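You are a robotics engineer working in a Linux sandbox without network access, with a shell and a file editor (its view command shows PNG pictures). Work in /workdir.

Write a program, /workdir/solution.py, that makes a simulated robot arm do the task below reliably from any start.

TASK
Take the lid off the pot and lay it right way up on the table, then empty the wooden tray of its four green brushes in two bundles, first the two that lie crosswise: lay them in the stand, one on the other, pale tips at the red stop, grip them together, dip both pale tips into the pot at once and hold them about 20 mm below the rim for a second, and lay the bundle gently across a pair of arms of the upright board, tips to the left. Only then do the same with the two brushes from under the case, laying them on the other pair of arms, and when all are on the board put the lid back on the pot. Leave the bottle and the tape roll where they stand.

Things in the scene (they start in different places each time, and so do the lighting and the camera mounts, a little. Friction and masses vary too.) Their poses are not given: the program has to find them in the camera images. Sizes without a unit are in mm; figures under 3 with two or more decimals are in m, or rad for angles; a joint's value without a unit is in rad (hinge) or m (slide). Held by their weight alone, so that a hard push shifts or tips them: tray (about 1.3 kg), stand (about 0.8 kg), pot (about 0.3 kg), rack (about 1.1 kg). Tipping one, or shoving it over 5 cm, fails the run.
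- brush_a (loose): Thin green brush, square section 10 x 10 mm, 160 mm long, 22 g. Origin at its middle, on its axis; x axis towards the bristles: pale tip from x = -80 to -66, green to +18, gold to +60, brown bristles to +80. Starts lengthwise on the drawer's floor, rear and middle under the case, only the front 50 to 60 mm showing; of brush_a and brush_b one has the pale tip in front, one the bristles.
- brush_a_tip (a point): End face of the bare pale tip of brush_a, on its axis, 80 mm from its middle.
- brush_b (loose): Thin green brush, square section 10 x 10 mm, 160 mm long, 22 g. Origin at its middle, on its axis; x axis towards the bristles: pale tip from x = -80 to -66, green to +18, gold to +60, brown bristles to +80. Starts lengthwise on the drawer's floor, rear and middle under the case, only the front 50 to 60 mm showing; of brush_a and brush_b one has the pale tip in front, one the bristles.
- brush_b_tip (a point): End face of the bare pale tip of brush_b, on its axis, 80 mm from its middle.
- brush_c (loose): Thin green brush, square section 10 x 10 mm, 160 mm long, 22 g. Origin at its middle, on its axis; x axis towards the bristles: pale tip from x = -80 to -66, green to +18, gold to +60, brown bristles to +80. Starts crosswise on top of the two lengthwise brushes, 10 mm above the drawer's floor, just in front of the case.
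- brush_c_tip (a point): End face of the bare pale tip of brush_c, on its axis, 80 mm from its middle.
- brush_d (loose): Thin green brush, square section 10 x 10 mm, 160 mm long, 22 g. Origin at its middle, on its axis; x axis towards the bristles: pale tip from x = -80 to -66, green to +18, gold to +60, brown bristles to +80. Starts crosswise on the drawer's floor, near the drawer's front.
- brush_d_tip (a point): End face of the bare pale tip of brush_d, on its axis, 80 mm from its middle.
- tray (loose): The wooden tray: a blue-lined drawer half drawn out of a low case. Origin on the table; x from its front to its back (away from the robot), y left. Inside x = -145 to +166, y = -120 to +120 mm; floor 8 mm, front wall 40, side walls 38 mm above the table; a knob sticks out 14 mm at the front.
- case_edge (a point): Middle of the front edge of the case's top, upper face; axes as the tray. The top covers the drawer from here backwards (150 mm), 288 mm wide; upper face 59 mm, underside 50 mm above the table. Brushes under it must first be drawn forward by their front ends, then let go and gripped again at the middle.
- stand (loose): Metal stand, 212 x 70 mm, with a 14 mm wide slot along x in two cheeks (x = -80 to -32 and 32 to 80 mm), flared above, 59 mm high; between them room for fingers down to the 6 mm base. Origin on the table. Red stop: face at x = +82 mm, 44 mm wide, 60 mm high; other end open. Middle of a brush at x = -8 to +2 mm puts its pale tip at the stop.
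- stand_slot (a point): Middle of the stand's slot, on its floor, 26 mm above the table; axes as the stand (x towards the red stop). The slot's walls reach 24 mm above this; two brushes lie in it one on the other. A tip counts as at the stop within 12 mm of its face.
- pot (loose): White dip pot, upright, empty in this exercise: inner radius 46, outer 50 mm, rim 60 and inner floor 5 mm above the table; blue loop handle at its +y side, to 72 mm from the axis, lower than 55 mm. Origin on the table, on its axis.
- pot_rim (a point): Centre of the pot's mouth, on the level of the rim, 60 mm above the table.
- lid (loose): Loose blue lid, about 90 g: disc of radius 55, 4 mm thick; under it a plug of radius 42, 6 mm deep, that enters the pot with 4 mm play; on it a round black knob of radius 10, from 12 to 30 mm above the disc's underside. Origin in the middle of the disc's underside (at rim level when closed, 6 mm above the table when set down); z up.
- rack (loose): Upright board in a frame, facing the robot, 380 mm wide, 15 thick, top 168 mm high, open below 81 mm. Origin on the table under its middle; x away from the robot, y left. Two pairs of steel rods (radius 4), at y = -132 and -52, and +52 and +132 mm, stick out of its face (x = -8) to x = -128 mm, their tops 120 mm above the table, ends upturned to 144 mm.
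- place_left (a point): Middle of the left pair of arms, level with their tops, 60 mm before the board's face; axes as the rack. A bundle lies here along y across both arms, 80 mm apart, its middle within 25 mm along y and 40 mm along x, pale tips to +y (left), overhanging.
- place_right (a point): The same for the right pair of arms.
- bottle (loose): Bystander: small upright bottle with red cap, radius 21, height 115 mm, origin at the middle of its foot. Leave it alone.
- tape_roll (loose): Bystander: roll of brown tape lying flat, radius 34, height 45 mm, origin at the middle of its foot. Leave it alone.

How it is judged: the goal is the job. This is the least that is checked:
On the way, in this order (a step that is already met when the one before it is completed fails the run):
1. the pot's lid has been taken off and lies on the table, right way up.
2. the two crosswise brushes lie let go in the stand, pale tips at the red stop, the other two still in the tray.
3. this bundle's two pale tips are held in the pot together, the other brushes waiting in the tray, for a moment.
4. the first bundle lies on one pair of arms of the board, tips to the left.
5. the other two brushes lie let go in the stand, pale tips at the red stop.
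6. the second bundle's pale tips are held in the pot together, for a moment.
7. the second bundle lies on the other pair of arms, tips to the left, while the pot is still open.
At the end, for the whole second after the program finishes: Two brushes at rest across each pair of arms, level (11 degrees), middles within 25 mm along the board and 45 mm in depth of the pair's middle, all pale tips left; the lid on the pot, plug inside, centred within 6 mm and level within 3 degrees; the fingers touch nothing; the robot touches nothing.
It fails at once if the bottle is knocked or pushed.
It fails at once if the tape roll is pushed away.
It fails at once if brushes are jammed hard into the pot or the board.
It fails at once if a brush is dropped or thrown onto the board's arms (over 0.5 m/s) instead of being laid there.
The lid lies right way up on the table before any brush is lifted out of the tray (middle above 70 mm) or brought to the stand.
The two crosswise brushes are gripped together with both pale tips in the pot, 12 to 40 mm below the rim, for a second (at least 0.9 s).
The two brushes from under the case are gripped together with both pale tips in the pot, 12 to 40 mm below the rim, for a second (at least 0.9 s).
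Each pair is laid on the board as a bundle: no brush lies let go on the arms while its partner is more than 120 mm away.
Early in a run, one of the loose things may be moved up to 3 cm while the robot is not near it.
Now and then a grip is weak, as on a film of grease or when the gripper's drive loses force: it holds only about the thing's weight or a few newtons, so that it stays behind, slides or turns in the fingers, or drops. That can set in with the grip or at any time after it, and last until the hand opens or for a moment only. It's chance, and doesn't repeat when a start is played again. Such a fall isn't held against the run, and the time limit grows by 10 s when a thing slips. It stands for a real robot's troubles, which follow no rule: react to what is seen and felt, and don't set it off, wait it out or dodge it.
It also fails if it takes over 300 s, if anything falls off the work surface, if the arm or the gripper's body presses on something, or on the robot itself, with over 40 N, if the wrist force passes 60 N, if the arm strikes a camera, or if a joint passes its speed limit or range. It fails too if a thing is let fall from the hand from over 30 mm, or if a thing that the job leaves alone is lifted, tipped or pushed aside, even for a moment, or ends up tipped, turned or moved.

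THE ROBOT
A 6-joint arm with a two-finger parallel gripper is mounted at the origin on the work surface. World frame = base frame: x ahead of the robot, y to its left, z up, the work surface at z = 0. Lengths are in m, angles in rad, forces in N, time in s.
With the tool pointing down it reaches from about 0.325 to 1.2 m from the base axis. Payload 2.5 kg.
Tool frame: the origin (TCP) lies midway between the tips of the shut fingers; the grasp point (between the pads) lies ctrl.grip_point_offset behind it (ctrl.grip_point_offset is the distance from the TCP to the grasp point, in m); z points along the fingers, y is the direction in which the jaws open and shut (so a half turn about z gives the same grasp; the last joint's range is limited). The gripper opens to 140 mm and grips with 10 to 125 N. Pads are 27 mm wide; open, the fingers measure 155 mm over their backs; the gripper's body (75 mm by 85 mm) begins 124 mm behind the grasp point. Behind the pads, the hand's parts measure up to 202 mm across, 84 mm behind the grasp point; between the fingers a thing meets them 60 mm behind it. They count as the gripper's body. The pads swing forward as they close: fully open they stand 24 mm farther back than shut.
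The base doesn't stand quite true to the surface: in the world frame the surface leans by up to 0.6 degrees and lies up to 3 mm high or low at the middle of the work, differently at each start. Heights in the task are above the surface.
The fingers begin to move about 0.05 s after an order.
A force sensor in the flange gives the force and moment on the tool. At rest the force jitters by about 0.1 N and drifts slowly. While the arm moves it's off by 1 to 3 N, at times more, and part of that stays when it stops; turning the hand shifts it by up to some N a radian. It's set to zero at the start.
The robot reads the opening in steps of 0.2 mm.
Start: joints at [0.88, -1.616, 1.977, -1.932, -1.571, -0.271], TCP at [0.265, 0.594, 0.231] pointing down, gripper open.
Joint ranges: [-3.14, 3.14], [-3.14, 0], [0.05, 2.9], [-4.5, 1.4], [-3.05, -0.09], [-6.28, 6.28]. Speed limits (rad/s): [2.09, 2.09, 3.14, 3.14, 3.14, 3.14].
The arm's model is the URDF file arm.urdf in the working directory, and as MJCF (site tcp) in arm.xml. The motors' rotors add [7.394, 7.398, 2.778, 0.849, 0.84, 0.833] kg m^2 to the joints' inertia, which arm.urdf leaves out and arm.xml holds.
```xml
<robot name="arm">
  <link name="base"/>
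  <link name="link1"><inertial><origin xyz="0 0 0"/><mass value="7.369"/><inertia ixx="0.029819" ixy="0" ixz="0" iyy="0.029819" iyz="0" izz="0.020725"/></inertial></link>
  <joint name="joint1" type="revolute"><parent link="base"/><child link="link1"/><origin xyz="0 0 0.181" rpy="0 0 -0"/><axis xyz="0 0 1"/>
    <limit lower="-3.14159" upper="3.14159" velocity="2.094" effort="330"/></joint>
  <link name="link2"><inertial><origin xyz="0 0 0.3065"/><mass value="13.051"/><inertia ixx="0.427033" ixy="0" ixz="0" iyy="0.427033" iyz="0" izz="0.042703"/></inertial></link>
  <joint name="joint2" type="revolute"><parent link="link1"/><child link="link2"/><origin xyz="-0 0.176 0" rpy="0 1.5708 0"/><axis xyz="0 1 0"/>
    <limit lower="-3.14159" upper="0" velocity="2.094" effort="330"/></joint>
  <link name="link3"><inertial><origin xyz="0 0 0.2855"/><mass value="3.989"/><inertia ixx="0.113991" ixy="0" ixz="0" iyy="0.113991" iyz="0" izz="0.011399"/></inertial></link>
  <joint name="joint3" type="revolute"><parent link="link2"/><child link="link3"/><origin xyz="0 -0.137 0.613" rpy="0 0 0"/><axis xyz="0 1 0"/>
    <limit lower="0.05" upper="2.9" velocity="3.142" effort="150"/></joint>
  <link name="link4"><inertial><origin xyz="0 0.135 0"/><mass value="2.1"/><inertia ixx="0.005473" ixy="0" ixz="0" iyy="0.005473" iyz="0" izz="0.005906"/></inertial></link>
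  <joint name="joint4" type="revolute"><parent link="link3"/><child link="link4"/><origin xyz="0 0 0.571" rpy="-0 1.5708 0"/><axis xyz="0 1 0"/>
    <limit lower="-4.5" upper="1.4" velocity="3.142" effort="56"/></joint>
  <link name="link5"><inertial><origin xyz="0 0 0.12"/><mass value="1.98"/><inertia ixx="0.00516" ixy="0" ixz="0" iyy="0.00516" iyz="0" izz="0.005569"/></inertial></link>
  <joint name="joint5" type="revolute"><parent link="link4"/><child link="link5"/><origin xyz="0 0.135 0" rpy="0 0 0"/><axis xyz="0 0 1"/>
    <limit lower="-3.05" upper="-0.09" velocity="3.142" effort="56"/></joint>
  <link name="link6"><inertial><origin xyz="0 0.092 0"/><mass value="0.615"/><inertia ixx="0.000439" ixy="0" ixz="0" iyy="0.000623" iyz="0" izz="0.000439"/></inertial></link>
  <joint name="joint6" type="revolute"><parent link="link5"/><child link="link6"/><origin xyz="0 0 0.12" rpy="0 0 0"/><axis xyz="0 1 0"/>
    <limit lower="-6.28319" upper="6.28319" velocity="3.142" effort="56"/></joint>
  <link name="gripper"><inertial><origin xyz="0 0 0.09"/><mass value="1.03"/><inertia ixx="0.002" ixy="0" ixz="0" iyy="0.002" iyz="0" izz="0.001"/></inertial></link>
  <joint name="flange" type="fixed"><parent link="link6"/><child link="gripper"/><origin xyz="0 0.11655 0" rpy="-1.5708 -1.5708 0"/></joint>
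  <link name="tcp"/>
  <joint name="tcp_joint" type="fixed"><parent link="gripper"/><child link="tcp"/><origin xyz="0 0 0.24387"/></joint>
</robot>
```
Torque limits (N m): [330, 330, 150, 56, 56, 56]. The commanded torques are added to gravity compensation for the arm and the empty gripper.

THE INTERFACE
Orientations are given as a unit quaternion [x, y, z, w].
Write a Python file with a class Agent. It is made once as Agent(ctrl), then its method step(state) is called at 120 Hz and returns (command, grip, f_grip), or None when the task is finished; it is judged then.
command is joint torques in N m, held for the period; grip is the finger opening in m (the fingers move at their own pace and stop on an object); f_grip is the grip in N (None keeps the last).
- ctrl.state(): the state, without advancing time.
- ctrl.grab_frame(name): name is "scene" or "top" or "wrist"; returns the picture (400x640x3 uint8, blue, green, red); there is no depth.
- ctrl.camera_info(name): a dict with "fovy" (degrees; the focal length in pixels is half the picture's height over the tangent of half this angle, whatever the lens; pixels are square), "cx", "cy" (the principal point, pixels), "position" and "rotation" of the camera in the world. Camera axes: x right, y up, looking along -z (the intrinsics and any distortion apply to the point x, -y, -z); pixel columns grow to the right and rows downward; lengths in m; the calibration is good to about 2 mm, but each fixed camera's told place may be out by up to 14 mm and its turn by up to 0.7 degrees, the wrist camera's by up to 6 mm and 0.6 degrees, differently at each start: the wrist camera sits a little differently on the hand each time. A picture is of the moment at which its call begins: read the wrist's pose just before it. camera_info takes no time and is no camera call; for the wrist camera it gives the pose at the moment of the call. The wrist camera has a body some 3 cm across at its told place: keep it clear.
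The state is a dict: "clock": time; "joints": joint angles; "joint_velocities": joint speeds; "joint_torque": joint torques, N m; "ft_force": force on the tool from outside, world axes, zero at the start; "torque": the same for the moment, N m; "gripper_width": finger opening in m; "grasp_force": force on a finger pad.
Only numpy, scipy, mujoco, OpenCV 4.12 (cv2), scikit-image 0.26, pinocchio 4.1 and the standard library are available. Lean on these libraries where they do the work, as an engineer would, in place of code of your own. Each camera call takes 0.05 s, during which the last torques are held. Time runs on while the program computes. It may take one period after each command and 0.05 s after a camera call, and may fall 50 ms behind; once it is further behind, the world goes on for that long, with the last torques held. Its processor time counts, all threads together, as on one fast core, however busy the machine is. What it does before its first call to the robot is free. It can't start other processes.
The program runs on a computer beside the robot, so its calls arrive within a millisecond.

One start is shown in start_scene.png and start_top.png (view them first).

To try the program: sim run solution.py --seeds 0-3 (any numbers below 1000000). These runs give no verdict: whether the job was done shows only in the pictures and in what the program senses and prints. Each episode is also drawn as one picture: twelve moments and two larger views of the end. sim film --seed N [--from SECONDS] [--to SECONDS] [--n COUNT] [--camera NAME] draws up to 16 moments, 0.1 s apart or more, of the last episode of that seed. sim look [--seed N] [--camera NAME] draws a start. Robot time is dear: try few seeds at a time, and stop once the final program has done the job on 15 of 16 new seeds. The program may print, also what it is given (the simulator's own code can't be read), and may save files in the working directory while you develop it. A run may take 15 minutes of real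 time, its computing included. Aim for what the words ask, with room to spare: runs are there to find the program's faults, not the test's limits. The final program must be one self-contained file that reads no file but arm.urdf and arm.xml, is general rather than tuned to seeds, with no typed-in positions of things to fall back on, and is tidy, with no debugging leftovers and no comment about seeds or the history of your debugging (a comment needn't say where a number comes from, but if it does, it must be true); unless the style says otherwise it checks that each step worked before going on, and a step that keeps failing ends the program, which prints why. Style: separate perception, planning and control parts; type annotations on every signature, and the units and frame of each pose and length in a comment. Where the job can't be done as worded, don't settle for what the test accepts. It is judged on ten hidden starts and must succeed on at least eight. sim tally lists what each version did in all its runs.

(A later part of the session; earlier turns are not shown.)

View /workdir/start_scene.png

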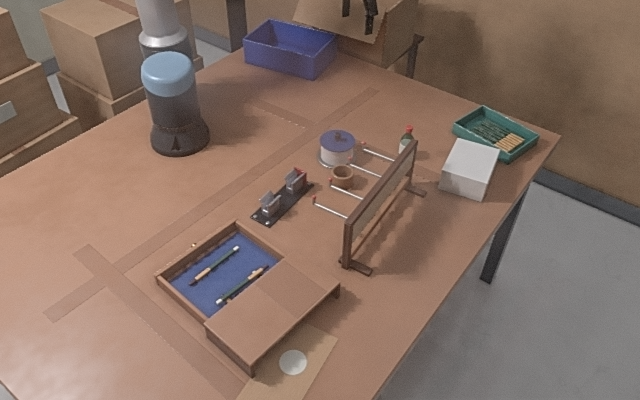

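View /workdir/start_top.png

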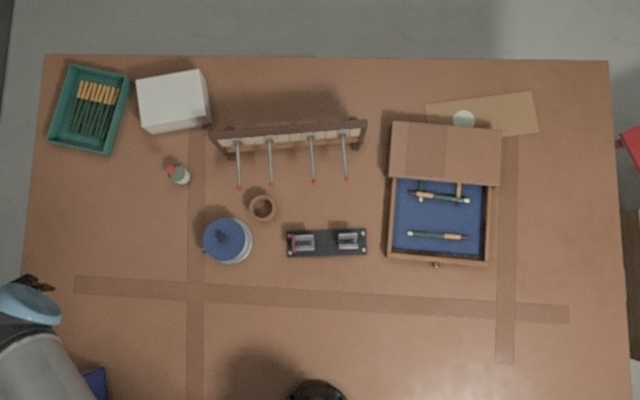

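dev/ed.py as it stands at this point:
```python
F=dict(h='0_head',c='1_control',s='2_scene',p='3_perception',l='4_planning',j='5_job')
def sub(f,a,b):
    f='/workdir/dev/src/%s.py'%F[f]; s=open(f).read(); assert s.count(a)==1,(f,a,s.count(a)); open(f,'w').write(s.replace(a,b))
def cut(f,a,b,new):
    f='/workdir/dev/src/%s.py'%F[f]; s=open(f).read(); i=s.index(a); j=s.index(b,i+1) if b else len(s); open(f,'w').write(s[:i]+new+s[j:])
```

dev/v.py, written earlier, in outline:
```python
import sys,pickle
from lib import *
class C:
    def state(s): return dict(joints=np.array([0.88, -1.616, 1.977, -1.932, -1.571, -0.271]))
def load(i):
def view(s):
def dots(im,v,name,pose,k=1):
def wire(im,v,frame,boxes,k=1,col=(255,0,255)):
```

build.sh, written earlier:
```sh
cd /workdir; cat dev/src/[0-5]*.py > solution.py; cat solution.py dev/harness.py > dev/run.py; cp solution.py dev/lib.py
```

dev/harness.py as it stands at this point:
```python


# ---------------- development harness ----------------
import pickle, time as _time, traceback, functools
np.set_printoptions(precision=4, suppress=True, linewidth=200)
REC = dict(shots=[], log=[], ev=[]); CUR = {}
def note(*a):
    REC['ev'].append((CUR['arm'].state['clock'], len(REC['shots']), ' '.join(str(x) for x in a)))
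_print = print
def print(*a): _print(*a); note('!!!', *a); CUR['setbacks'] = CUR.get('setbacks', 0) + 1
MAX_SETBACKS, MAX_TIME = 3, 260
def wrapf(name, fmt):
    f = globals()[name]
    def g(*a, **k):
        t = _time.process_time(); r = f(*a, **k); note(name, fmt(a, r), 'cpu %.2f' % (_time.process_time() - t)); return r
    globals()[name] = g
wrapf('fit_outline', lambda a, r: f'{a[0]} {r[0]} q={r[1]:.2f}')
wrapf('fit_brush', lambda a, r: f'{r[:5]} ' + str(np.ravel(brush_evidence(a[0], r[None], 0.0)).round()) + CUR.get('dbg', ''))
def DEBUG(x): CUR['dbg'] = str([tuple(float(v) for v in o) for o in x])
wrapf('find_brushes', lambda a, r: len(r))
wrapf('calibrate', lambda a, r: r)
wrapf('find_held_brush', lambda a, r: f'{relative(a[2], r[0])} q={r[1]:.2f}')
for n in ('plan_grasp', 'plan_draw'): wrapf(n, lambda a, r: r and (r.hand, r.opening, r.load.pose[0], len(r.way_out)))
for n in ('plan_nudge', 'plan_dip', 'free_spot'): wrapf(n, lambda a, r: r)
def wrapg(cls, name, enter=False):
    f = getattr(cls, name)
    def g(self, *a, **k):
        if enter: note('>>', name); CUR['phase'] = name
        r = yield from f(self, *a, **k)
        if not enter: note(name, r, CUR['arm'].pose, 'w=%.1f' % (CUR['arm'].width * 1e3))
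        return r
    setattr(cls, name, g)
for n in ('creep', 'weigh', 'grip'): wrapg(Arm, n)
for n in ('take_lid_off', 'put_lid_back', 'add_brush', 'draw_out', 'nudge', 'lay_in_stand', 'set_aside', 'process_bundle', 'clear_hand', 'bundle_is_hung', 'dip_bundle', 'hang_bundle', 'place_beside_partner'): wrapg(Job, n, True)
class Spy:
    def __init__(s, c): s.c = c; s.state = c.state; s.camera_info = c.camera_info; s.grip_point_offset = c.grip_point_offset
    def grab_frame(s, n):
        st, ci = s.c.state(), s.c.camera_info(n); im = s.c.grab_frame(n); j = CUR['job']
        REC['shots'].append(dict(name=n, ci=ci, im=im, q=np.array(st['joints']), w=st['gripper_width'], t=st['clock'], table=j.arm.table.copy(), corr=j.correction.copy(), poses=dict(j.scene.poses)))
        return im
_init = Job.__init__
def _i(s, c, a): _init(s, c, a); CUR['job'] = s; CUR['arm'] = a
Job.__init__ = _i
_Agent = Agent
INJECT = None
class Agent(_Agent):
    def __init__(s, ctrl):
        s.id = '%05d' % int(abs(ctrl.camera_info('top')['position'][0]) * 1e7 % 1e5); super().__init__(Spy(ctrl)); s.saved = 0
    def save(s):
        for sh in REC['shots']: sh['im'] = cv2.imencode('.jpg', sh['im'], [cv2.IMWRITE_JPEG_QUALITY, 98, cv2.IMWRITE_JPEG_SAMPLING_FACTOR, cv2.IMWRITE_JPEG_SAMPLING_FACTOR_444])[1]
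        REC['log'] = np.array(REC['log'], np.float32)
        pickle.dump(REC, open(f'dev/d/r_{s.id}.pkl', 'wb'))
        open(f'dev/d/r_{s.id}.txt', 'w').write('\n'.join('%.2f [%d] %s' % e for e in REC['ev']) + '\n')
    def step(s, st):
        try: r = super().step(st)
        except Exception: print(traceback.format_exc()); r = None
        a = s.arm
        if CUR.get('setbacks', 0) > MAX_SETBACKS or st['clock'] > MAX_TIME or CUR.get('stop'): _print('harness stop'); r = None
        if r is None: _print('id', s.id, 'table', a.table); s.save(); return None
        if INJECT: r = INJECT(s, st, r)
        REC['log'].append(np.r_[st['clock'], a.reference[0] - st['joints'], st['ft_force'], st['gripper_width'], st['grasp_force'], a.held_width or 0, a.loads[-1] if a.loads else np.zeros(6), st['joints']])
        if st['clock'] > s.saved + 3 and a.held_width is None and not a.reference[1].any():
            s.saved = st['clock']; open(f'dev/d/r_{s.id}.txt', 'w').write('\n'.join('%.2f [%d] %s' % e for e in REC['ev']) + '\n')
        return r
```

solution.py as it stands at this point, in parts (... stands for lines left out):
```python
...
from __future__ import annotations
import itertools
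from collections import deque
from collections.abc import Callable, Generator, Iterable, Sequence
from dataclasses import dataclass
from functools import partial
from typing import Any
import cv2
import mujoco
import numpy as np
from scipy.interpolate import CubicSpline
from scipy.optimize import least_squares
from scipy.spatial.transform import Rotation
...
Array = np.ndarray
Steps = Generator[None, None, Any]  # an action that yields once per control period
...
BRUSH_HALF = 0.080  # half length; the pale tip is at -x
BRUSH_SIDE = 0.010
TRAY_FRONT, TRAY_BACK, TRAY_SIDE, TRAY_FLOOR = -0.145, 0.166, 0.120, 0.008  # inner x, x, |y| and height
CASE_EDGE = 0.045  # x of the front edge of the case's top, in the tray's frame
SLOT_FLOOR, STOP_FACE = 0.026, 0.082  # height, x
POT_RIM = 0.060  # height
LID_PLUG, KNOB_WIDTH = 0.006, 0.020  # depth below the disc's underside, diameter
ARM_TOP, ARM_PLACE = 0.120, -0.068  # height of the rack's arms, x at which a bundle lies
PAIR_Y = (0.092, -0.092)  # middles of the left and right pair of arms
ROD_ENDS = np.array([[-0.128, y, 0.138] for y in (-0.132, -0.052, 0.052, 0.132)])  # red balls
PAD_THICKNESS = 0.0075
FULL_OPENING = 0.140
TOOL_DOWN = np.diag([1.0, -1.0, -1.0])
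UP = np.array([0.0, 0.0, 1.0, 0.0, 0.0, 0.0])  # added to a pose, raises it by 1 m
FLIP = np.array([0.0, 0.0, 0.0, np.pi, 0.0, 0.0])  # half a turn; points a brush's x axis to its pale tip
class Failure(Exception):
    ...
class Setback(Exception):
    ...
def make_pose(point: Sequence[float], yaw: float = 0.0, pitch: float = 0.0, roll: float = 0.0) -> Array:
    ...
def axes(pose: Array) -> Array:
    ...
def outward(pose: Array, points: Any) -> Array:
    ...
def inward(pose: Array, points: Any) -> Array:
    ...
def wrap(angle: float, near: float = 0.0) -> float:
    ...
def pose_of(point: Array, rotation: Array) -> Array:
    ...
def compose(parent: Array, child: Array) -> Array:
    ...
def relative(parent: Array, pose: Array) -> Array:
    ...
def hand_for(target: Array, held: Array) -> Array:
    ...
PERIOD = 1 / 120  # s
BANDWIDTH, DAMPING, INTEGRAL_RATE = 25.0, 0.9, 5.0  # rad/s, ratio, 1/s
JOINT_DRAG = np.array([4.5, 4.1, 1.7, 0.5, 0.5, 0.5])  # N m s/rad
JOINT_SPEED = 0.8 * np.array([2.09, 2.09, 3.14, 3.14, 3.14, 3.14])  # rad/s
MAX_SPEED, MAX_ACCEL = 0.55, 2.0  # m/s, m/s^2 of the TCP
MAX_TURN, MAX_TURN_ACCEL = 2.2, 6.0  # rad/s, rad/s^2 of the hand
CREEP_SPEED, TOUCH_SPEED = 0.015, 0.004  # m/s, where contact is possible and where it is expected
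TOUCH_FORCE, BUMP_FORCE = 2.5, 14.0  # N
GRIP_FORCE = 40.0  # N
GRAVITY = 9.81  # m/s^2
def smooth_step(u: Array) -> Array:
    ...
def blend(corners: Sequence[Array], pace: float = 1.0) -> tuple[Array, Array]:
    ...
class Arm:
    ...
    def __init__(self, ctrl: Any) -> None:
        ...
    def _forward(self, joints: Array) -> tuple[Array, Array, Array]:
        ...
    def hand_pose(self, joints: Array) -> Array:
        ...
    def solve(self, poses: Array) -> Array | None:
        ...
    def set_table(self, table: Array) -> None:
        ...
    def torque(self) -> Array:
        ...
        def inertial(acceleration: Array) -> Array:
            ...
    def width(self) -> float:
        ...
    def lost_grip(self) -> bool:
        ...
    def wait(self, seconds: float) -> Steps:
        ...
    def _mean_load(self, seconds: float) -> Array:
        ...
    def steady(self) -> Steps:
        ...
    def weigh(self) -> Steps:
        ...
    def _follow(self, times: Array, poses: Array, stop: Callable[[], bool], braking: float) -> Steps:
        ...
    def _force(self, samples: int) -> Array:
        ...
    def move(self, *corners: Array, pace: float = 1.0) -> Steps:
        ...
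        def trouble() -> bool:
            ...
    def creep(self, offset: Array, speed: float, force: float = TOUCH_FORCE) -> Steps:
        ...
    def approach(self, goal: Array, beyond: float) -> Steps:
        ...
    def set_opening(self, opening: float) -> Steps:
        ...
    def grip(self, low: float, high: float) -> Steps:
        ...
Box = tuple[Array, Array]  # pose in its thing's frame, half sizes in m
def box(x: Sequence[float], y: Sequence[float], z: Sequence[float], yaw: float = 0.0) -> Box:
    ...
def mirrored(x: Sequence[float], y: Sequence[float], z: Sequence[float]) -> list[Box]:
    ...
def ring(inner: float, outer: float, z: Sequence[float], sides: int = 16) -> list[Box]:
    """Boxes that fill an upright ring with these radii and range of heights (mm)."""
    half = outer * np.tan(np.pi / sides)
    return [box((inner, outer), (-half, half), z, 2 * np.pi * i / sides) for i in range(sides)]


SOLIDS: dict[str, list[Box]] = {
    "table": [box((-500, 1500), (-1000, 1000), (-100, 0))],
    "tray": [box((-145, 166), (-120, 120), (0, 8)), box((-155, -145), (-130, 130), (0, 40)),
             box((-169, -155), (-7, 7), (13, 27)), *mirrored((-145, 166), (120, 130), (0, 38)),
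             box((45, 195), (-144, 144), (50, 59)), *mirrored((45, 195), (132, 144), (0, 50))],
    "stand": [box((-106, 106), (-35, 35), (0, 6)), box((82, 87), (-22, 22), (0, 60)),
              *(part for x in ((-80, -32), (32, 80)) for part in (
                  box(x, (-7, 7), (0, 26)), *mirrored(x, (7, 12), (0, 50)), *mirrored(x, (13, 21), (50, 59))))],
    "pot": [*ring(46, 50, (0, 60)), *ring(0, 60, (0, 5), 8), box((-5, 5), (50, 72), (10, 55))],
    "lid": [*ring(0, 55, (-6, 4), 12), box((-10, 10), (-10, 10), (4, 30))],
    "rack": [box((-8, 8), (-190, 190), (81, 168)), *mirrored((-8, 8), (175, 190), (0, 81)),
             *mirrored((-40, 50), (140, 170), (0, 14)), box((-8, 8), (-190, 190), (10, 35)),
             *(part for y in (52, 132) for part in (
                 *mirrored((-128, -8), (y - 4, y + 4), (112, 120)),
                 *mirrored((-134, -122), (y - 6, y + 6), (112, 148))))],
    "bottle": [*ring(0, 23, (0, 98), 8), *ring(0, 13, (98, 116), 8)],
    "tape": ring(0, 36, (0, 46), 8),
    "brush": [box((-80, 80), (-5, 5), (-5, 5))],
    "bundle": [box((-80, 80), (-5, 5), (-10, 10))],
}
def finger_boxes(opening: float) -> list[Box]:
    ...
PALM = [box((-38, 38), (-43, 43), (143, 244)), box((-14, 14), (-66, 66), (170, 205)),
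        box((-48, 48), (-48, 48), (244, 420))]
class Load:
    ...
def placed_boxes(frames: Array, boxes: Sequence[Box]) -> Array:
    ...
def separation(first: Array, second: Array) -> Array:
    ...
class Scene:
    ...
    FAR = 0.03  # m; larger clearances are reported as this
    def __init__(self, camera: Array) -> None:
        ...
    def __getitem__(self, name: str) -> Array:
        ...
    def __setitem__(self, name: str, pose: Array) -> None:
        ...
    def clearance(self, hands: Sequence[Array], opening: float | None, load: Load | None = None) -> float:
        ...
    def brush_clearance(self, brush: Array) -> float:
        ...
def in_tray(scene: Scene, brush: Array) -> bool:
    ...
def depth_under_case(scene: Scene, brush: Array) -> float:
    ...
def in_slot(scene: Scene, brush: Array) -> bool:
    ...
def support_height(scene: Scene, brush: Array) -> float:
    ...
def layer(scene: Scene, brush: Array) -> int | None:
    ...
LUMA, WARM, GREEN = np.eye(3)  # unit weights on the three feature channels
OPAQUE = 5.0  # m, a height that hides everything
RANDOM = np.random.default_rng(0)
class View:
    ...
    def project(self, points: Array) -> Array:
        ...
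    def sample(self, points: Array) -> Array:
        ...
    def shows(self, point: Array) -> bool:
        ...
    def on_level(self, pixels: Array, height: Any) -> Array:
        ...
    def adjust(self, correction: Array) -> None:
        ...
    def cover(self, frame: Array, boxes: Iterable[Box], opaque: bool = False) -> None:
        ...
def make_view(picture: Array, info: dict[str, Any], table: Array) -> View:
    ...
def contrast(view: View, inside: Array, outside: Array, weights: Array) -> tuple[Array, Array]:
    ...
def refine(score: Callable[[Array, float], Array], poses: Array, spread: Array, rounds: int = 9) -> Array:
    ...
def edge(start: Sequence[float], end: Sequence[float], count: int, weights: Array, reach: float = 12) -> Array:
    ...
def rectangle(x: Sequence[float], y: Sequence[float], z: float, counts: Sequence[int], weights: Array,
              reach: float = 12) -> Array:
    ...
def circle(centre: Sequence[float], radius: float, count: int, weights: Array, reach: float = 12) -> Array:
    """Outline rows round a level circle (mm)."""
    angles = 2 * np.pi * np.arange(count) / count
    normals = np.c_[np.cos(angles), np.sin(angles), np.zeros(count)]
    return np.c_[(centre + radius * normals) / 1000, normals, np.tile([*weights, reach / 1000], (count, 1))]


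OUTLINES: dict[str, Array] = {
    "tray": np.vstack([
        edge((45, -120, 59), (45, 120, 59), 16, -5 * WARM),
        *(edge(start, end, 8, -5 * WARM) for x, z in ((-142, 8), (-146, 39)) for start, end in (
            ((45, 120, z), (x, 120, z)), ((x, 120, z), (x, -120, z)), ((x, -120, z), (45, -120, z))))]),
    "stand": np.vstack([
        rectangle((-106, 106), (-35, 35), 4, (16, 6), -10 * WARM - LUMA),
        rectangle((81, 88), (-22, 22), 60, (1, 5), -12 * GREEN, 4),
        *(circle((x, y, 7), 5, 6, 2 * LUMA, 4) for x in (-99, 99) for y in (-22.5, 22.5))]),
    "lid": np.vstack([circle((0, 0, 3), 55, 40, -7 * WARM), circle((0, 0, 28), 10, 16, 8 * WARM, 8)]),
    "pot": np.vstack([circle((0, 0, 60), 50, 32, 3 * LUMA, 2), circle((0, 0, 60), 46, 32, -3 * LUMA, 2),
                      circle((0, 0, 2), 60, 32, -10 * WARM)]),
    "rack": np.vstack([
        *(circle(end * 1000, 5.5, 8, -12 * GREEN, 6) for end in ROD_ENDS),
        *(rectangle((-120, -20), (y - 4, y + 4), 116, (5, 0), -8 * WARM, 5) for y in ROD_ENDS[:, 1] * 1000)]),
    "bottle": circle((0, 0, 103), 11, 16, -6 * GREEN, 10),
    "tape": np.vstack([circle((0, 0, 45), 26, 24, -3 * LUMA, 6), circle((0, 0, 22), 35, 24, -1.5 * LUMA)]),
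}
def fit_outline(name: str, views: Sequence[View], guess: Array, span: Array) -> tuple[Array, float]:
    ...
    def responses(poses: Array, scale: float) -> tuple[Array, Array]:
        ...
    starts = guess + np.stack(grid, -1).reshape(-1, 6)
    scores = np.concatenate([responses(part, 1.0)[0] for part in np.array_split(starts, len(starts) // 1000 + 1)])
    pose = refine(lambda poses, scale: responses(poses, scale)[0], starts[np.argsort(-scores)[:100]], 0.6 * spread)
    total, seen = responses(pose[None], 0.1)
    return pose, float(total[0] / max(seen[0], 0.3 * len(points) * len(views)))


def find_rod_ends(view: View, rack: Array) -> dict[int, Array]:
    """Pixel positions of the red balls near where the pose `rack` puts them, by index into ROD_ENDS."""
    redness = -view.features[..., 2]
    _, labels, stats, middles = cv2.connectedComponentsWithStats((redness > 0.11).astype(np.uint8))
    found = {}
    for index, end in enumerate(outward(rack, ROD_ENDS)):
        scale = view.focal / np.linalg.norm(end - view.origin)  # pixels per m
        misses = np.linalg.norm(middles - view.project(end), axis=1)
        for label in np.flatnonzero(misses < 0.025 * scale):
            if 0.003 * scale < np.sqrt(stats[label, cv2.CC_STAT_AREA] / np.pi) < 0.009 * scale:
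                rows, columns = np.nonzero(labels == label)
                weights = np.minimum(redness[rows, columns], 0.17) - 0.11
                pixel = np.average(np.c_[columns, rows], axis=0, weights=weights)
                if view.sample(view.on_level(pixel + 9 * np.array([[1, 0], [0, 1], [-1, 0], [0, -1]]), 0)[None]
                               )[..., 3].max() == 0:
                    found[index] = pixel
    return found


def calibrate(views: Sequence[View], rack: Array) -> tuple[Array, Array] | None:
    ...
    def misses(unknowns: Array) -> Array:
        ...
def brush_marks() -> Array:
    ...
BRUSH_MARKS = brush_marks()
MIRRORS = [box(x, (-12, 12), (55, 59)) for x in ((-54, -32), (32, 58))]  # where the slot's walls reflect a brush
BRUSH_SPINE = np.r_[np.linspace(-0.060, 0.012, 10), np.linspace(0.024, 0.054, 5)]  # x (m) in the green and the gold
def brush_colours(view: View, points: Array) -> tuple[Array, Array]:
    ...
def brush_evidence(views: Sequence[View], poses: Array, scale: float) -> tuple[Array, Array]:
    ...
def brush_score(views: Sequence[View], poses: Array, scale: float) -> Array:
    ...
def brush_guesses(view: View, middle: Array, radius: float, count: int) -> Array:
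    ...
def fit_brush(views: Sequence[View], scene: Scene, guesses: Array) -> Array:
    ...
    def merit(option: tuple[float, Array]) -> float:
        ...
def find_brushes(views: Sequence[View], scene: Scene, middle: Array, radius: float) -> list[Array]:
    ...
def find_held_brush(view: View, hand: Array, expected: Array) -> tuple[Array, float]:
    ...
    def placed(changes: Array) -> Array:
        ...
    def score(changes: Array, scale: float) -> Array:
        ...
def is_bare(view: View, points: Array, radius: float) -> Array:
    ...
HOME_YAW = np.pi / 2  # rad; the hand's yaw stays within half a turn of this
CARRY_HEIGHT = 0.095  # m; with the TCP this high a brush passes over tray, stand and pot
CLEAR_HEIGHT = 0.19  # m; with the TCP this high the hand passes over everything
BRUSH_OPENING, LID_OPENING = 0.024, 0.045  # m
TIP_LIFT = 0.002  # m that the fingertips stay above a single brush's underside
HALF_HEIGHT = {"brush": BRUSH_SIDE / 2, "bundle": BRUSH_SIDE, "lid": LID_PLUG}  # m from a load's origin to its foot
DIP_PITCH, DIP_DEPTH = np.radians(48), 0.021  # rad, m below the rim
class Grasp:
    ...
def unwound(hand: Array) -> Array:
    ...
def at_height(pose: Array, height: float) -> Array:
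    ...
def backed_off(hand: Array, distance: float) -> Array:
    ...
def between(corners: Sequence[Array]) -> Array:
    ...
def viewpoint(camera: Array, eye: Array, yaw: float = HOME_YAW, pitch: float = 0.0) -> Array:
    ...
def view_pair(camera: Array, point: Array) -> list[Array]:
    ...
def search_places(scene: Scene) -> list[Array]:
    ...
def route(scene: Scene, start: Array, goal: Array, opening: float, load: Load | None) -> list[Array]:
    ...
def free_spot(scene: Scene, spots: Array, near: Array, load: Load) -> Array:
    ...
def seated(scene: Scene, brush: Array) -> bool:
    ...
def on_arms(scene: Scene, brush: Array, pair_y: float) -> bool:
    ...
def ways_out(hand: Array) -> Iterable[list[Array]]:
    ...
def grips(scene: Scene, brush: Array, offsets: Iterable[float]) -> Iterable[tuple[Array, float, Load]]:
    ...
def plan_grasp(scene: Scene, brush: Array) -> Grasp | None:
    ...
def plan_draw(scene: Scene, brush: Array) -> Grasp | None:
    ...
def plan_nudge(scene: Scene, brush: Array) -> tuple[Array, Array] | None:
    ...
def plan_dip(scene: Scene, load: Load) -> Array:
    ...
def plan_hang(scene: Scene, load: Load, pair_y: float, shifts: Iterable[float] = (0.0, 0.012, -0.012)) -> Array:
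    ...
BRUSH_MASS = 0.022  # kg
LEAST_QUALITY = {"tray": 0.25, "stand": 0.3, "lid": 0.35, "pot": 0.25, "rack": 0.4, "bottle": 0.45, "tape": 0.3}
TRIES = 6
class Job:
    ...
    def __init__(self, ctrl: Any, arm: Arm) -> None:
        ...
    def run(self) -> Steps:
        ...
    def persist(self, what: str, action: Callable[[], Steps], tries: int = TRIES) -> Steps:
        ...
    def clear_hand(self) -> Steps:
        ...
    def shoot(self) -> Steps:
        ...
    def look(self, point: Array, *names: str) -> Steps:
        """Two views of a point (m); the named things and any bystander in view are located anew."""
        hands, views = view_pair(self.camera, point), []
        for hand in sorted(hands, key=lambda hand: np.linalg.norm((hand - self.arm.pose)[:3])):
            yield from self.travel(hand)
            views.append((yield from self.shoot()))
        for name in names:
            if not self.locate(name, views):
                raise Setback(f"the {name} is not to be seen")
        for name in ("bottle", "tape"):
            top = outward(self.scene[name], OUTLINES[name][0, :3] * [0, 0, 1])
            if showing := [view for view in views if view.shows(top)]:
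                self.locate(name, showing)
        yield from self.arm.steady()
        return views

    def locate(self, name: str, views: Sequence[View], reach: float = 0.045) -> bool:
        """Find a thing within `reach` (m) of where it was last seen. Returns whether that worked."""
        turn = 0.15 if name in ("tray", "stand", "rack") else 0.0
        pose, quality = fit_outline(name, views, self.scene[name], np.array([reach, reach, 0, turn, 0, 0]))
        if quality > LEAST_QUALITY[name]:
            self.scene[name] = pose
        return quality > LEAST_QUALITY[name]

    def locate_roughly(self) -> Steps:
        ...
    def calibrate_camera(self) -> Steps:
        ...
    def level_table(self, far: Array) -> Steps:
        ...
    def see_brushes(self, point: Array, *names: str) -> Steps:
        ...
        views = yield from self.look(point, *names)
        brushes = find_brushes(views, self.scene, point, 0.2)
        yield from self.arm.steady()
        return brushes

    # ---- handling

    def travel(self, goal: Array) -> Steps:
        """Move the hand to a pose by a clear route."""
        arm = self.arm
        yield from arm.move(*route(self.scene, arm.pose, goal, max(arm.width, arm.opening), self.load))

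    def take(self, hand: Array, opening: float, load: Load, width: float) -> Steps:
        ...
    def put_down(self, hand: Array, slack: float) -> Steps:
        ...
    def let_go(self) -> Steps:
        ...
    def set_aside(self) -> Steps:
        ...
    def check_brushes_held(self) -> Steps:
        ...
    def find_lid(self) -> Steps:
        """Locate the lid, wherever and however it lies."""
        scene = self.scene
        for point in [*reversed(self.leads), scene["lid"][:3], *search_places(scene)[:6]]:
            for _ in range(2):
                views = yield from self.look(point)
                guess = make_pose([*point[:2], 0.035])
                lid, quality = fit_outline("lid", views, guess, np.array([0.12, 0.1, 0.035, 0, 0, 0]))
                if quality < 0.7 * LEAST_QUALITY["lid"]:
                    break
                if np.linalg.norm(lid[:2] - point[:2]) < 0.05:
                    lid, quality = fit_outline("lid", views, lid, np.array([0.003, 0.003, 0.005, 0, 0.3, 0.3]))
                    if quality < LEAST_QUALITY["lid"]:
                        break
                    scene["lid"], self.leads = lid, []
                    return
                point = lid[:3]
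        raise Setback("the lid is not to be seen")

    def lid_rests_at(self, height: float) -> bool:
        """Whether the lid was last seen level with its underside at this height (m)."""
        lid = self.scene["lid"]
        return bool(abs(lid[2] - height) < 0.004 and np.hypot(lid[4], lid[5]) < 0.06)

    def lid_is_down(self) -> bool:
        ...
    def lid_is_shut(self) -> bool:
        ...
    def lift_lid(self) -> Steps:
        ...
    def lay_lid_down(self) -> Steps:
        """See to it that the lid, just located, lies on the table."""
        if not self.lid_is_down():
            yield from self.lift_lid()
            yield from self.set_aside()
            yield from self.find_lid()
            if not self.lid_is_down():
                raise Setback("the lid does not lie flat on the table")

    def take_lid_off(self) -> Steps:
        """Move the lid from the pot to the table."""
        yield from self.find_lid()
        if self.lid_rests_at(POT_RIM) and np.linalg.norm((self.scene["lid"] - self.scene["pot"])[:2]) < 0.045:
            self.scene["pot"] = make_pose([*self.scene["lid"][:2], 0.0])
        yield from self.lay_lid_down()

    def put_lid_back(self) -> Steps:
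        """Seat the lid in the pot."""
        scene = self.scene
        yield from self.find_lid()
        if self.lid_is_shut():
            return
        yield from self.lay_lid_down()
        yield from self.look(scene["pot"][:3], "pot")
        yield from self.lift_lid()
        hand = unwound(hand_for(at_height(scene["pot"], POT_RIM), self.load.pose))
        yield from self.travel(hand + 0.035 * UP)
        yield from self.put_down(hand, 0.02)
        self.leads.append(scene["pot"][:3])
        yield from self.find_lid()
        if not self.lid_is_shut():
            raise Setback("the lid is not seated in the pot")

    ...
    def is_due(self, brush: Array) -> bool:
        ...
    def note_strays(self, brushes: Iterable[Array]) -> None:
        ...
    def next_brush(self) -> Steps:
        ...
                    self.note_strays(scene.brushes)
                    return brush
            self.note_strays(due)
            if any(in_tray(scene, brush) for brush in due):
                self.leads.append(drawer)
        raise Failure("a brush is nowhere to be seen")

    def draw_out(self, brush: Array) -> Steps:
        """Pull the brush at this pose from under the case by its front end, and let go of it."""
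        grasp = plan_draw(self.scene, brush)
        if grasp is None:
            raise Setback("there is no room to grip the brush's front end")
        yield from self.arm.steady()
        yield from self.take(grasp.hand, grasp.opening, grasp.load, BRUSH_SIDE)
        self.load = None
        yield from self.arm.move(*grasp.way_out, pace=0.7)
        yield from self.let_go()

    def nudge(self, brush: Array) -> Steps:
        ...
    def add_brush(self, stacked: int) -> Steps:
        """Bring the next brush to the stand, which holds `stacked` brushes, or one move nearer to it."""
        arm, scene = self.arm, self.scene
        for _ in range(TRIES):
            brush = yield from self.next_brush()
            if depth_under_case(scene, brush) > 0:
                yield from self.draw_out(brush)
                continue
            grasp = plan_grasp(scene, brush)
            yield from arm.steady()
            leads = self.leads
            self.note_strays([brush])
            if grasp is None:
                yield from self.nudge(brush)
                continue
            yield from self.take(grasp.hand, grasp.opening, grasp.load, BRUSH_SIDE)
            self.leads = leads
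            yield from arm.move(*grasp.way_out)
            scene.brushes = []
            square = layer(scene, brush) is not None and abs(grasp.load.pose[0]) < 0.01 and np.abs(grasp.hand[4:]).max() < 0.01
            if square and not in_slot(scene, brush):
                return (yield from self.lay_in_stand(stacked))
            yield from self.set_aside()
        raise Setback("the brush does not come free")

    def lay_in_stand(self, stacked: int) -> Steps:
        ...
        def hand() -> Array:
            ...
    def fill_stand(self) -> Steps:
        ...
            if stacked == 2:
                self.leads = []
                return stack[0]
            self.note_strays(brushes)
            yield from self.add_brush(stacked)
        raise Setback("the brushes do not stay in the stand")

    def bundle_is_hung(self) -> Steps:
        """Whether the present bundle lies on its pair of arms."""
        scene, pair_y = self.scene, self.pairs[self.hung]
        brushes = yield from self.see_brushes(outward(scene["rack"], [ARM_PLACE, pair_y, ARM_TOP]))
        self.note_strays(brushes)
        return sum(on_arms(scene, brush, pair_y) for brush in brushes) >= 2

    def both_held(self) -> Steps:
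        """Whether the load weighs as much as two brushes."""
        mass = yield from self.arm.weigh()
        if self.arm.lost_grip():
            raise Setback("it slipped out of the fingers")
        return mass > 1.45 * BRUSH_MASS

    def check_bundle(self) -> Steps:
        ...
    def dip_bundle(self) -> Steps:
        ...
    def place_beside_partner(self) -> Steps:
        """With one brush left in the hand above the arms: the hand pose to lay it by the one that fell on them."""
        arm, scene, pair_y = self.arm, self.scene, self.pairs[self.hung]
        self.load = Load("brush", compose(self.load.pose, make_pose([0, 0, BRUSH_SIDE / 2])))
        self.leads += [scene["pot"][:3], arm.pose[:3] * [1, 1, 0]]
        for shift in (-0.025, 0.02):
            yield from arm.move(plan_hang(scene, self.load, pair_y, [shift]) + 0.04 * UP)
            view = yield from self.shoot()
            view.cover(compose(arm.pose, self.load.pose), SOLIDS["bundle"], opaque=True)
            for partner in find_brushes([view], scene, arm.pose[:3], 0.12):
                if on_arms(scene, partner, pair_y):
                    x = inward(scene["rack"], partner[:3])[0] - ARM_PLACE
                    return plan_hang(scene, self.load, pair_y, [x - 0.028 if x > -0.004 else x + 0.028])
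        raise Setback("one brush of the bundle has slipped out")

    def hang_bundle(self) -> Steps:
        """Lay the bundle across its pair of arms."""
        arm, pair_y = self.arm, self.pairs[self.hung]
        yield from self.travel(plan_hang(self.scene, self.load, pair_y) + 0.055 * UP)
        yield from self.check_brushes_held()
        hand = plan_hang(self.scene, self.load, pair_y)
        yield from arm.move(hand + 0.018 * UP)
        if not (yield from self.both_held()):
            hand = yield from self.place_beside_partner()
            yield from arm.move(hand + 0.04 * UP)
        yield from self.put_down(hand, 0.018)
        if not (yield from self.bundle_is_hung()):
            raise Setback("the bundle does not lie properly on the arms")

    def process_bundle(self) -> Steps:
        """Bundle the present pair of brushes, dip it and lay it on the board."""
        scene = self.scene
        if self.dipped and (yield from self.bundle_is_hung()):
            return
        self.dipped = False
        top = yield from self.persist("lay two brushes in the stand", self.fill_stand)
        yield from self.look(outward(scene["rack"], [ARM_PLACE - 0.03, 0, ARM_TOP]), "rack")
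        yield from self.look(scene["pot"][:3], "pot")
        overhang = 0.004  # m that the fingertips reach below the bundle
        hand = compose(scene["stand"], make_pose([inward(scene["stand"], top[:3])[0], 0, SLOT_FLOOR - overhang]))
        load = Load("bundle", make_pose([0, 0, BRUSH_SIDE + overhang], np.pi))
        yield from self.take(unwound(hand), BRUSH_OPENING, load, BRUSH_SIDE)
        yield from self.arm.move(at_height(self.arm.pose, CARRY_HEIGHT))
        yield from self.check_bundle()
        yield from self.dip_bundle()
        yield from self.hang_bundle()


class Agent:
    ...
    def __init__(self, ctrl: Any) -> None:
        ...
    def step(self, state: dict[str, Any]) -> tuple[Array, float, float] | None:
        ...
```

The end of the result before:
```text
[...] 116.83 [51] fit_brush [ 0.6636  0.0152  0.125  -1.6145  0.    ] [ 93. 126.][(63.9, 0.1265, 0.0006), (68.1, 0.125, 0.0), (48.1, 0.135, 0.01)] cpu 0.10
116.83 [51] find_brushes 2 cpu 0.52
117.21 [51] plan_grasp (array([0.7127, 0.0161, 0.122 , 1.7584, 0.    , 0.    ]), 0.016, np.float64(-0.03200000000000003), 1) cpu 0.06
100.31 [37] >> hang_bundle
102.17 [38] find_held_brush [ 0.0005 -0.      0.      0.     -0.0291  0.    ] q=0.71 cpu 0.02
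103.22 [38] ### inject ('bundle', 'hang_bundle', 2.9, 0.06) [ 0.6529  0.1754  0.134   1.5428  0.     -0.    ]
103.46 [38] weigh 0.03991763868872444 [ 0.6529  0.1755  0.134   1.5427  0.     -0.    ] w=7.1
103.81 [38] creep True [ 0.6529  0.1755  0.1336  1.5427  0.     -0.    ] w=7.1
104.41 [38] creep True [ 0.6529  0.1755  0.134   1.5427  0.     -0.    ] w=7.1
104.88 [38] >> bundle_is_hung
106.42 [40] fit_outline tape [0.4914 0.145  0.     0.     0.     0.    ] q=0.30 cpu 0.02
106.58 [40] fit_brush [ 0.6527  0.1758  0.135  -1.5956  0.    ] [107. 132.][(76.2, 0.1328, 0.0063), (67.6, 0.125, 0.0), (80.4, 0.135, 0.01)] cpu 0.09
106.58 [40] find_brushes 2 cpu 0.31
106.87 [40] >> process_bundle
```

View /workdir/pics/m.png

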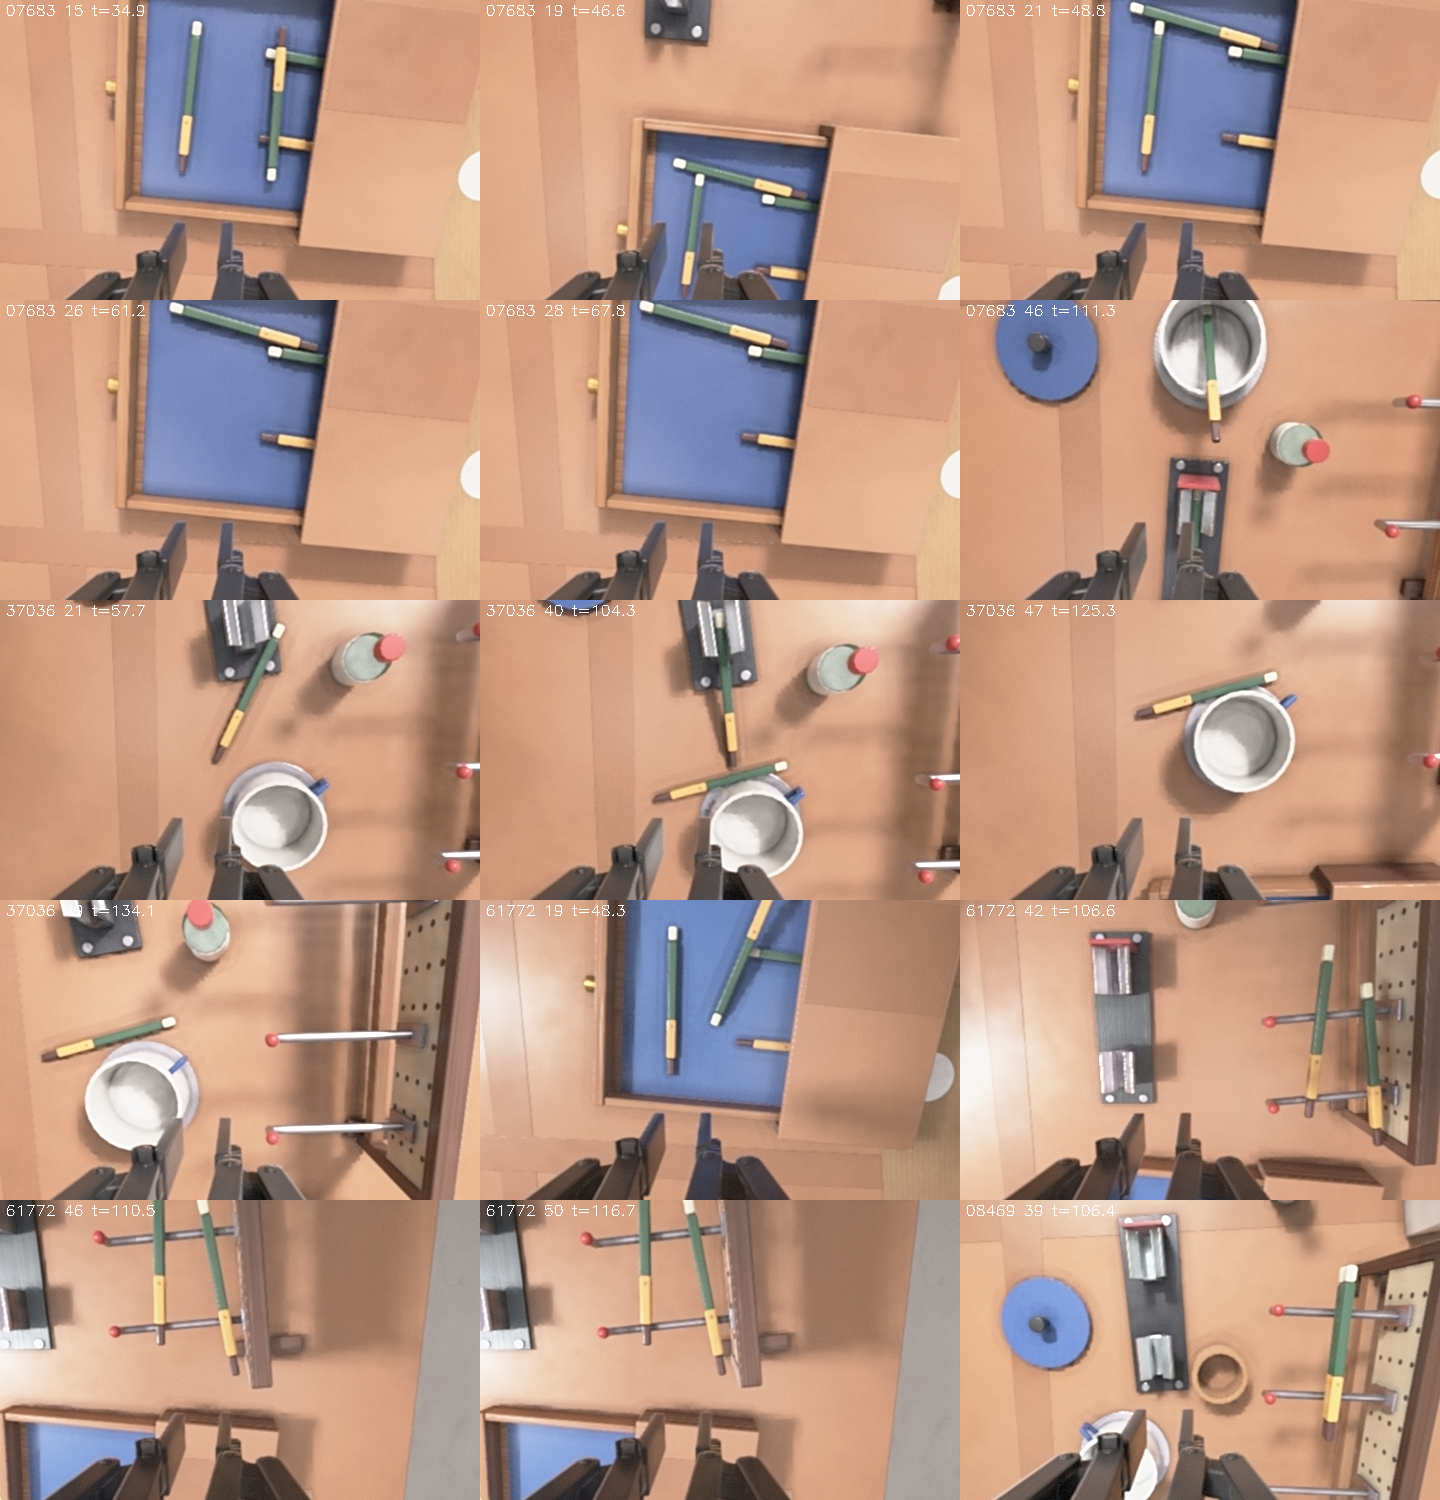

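```bash
cd /workdir; python3 - <<'EOF'
import sys; sys.path.insert(0,'dev')
from ed import *
sub('s','box((-8, 8), (-190, 190), (81, 168)), *mirrored((-8, 8), (175, 190), (0, 81))','box((-16, 16), (-193, 193), (81, 171)), *mirrored((-12, 12), (175, 193), (0, 81))')
cut('p','    DEBUG(','\n    def merit','')
sub('p','''    "rack": np.vstack([''','''    "handle": rectangle((-3.5, 3.5), (57, 71), 48, (0, 6), -8 * WARM, 3),
    "rack": np.vstack([''')
sub('j','''        if quality > LEAST_QUALITY[name]:
            self.scene[name] = pose
        return quality > LEAST_QUALITY[name]
''','''        if quality < LEAST_QUALITY[name]:
            return False
        if name == "pot":
            pose, _ = fit_outline("handle", views, pose, np.array([0, 0, 0, np.pi, 0, 0]))
        self.scene[name] = pose
        return True
''')
sub('j','''        yield from self.find_lid()
        if self.lid_rests_at(POT_RIM) and np.linalg.norm((self.scene["lid"] - self.scene["pot"])[:2]) < 0.045:
            self.scene["pot"] = make_pose([*self.scene["lid"][:2], 0.0])
''','''        scene = self.scene
        views = yield from self.find_lid()
        if self.lid_rests_at(POT_RIM) and np.linalg.norm((scene["lid"] - scene["pot"])[:2]) < 0.045:
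            scene["pot"] = fit_handle(views, make_pose([*scene["lid"][:2], 0.0]))
''')
sub('j','''            pose, _ = fit_outline("handle", views, pose, np.array([0, 0, 0, np.pi, 0, 0]))
''','''            pose = fit_handle(views, pose)
''')
sub('p','def find_rod_ends','''def fit_handle(views: Sequence[View], pot: Array) -> Array:
    """The pose `pot`, turned so that its handle is where the views show it."""
    return fit_outline("handle", views, pot, np.array([0, 0, 0, np.pi, 0, 0]))[0]


def find_rod_ends''')
sub('j','''                    scene["lid"], self.leads = lid, []
                    return
''','''                    scene["lid"], self.leads = lid, []
                    return views
''')
sub('j','wherever and however it lies."""','wherever and however it lies. Returns the views of it."""')
sub('j','np.hypot(lid[4], lid[5]) < 0.06','np.hypot(lid[4], lid[5]) < 0.12')
sub('j','''            square = layer(scene, brush) is not None and abs(grasp.load.pose[0]) < 0.01 and np.abs(grasp.hand[4:]).max() < 0.01
            if square and not in_slot(scene, brush):
''','''            square = abs(grasp.load.pose[0]) < 0.01 and abs(grasp.load.pose[4]) < 0.01 and arm.width < 0.0105
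            from_stand = (np.abs(inward(scene["stand"], brush[:3])[:2]) < [0.11, 0.03]).all()
            if square and not from_stand:
''')
cut('j','    def bundle_is_hung','    def both_held','''    def beside(self, partner: Array) -> Array:
        """The hand pose that lays the held brush on the arms next to the one at the pose `partner`."""
        x = inward(self.scene["rack"], partner[:3])[0] - ARM_PLACE
        shift = np.clip(x - 0.028 if x > -0.004 else x + 0.028, -0.032, 0.024)
        return plan_hang(self.scene, self.load, self.pairs[self.hung], [shift])

    def settle_bundle(self) -> Steps:
        """Whether the present bundle lies on its arms; if both fell on them, one that is askew is laid straight."""
        scene, pair_y = self.scene, self.pairs[self.hung]
        for _ in range(4):
            brushes = yield from self.see_brushes(outward(scene["rack"], [ARM_PLACE, pair_y, ARM_TOP]), "rack")
            good = [brush for brush in brushes if on_arms(scene, brush, pair_y)]
            askew = [b for b in brushes if b[2] > 0.1 and self.is_due(b) and not on_arms(scene, b, pair_y)]
            if len(good) >= 2:
                return True
            if len(good + askew) < 2:
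                break
            scene.brushes = [brush for brush in brushes if brush is not askew[0]]
            grasp = plan_grasp(scene, askew[0])
            if grasp is None:
                break
            yield from self.pick(grasp)
            hand = self.beside((good + askew[1:])[0])
            yield from self.travel(hand + 0.05 * UP)
            yield from self.put_down(hand, 0.018)
        self.note_strays(brushes)
        return False

''')
sub('j','''                    x = inward(scene["rack"], partner[:3])[0] - ARM_PLACE
                    return plan_hang(scene, self.load, pair_y, [x - 0.028 if x > -0.004 else x + 0.028])
''','''                    return self.beside(partner)
''')
sub('j','if not (yield from self.bundle_is_hung()):','if not (yield from self.settle_bundle()):')
sub('j','self.dipped and (yield from self.bundle_is_hung())','self.dipped and (yield from self.settle_bundle())')
sub('j','''            yield from self.take(grasp.hand, grasp.opening, grasp.load, BRUSH_SIDE)
            self.leads = leads
            yield from arm.move(*grasp.way_out)
            scene.brushes = []
''','''            yield from self.pick(grasp)
            self.leads = leads
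''')
sub('j','''    def draw_out(''','''    def pick(self, grasp: Grasp) -> Steps:
        """Take a brush and lift it clear."""
        yield from self.take(grasp.hand, grasp.opening, grasp.load, BRUSH_SIDE)
        yield from self.arm.move(*grasp.way_out)
        self.scene.brushes = []

    def draw_out(''')
sub('j','''    def travel(self, goal: Array) -> Steps:''','''    def travel(self, goal: Array, pace: float = 1.0) -> Steps:''')
sub('j','max(arm.width, arm.opening), self.load))','max(arm.width, arm.opening), self.load), pace=pace)')
sub('j','''            yield from self.travel(hand)
            views.append''','''            yield from self.travel(hand, pace=1.2)
            views.append''')
s=open('dev/harness.py').read().replace("'bundle_is_hung'","'settle_bundle'"); open('dev/harness.py','w').write(s)
EOF
sh dev/build.sh; python3 - <<'EOF'
import sys; sys.path.insert(0,'dev')
from v import *
from scipy.ndimage import median_filter
o=[]
for i in ('07683','08469','61772','37036'):
    R=load(i); L=R['log']; F=median_filter(L[:,7:10],(5,1)); D=np.linalg.norm(F[30:]-F[:-30],axis=1); t=L[30:,0]
    ct=np.array([e[0] for e in R['ev'] if e[2].startswith(('creep','grip'))]); free=np.array([not((x>ct-.4)&(x<ct+.6)).any() for x in t])
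    D=D*free; print(i,[(round(float(t[k]),1),round(float(D[k]),1)) for k in range(len(D)) if D[k]>9 and D[k]==D[max(0,k-60):k+60].max()])
    kp=[e[1] for e in R['ev'] if e[2].startswith('fit_outline pot')][0]
    for k in (10,kp):
        V=[view(s) for s in R['shots'][k-2:k]]; p=fit_handle(V,R['shots'][kp]['poses']['pot']); print('  ',p[3]%(2*np.pi),end='')
    im=R['shots'][kp-1]['im'].copy(); wire(im,V[1],p,SOLIDS['pot'][-1:]); wire(im,V[1],R['shots'][kp]['poses']['rack'],SOLIDS['rack']); o.append(im); print()
sheet(o)
EOF
```

View /workdir/pics/m.png

```text
07683 [(7.6, 9.8)]
   5.562873326212838   5.562725934321433
08469 [(7.9, 11.3)]
   0.6702565511834142   0.6696379449607531
61772 [(7.7, 9.1)]
   6.009563849918206   6.0145989797916375
37036 []
   5.426139342175647   5.42862209014518
```

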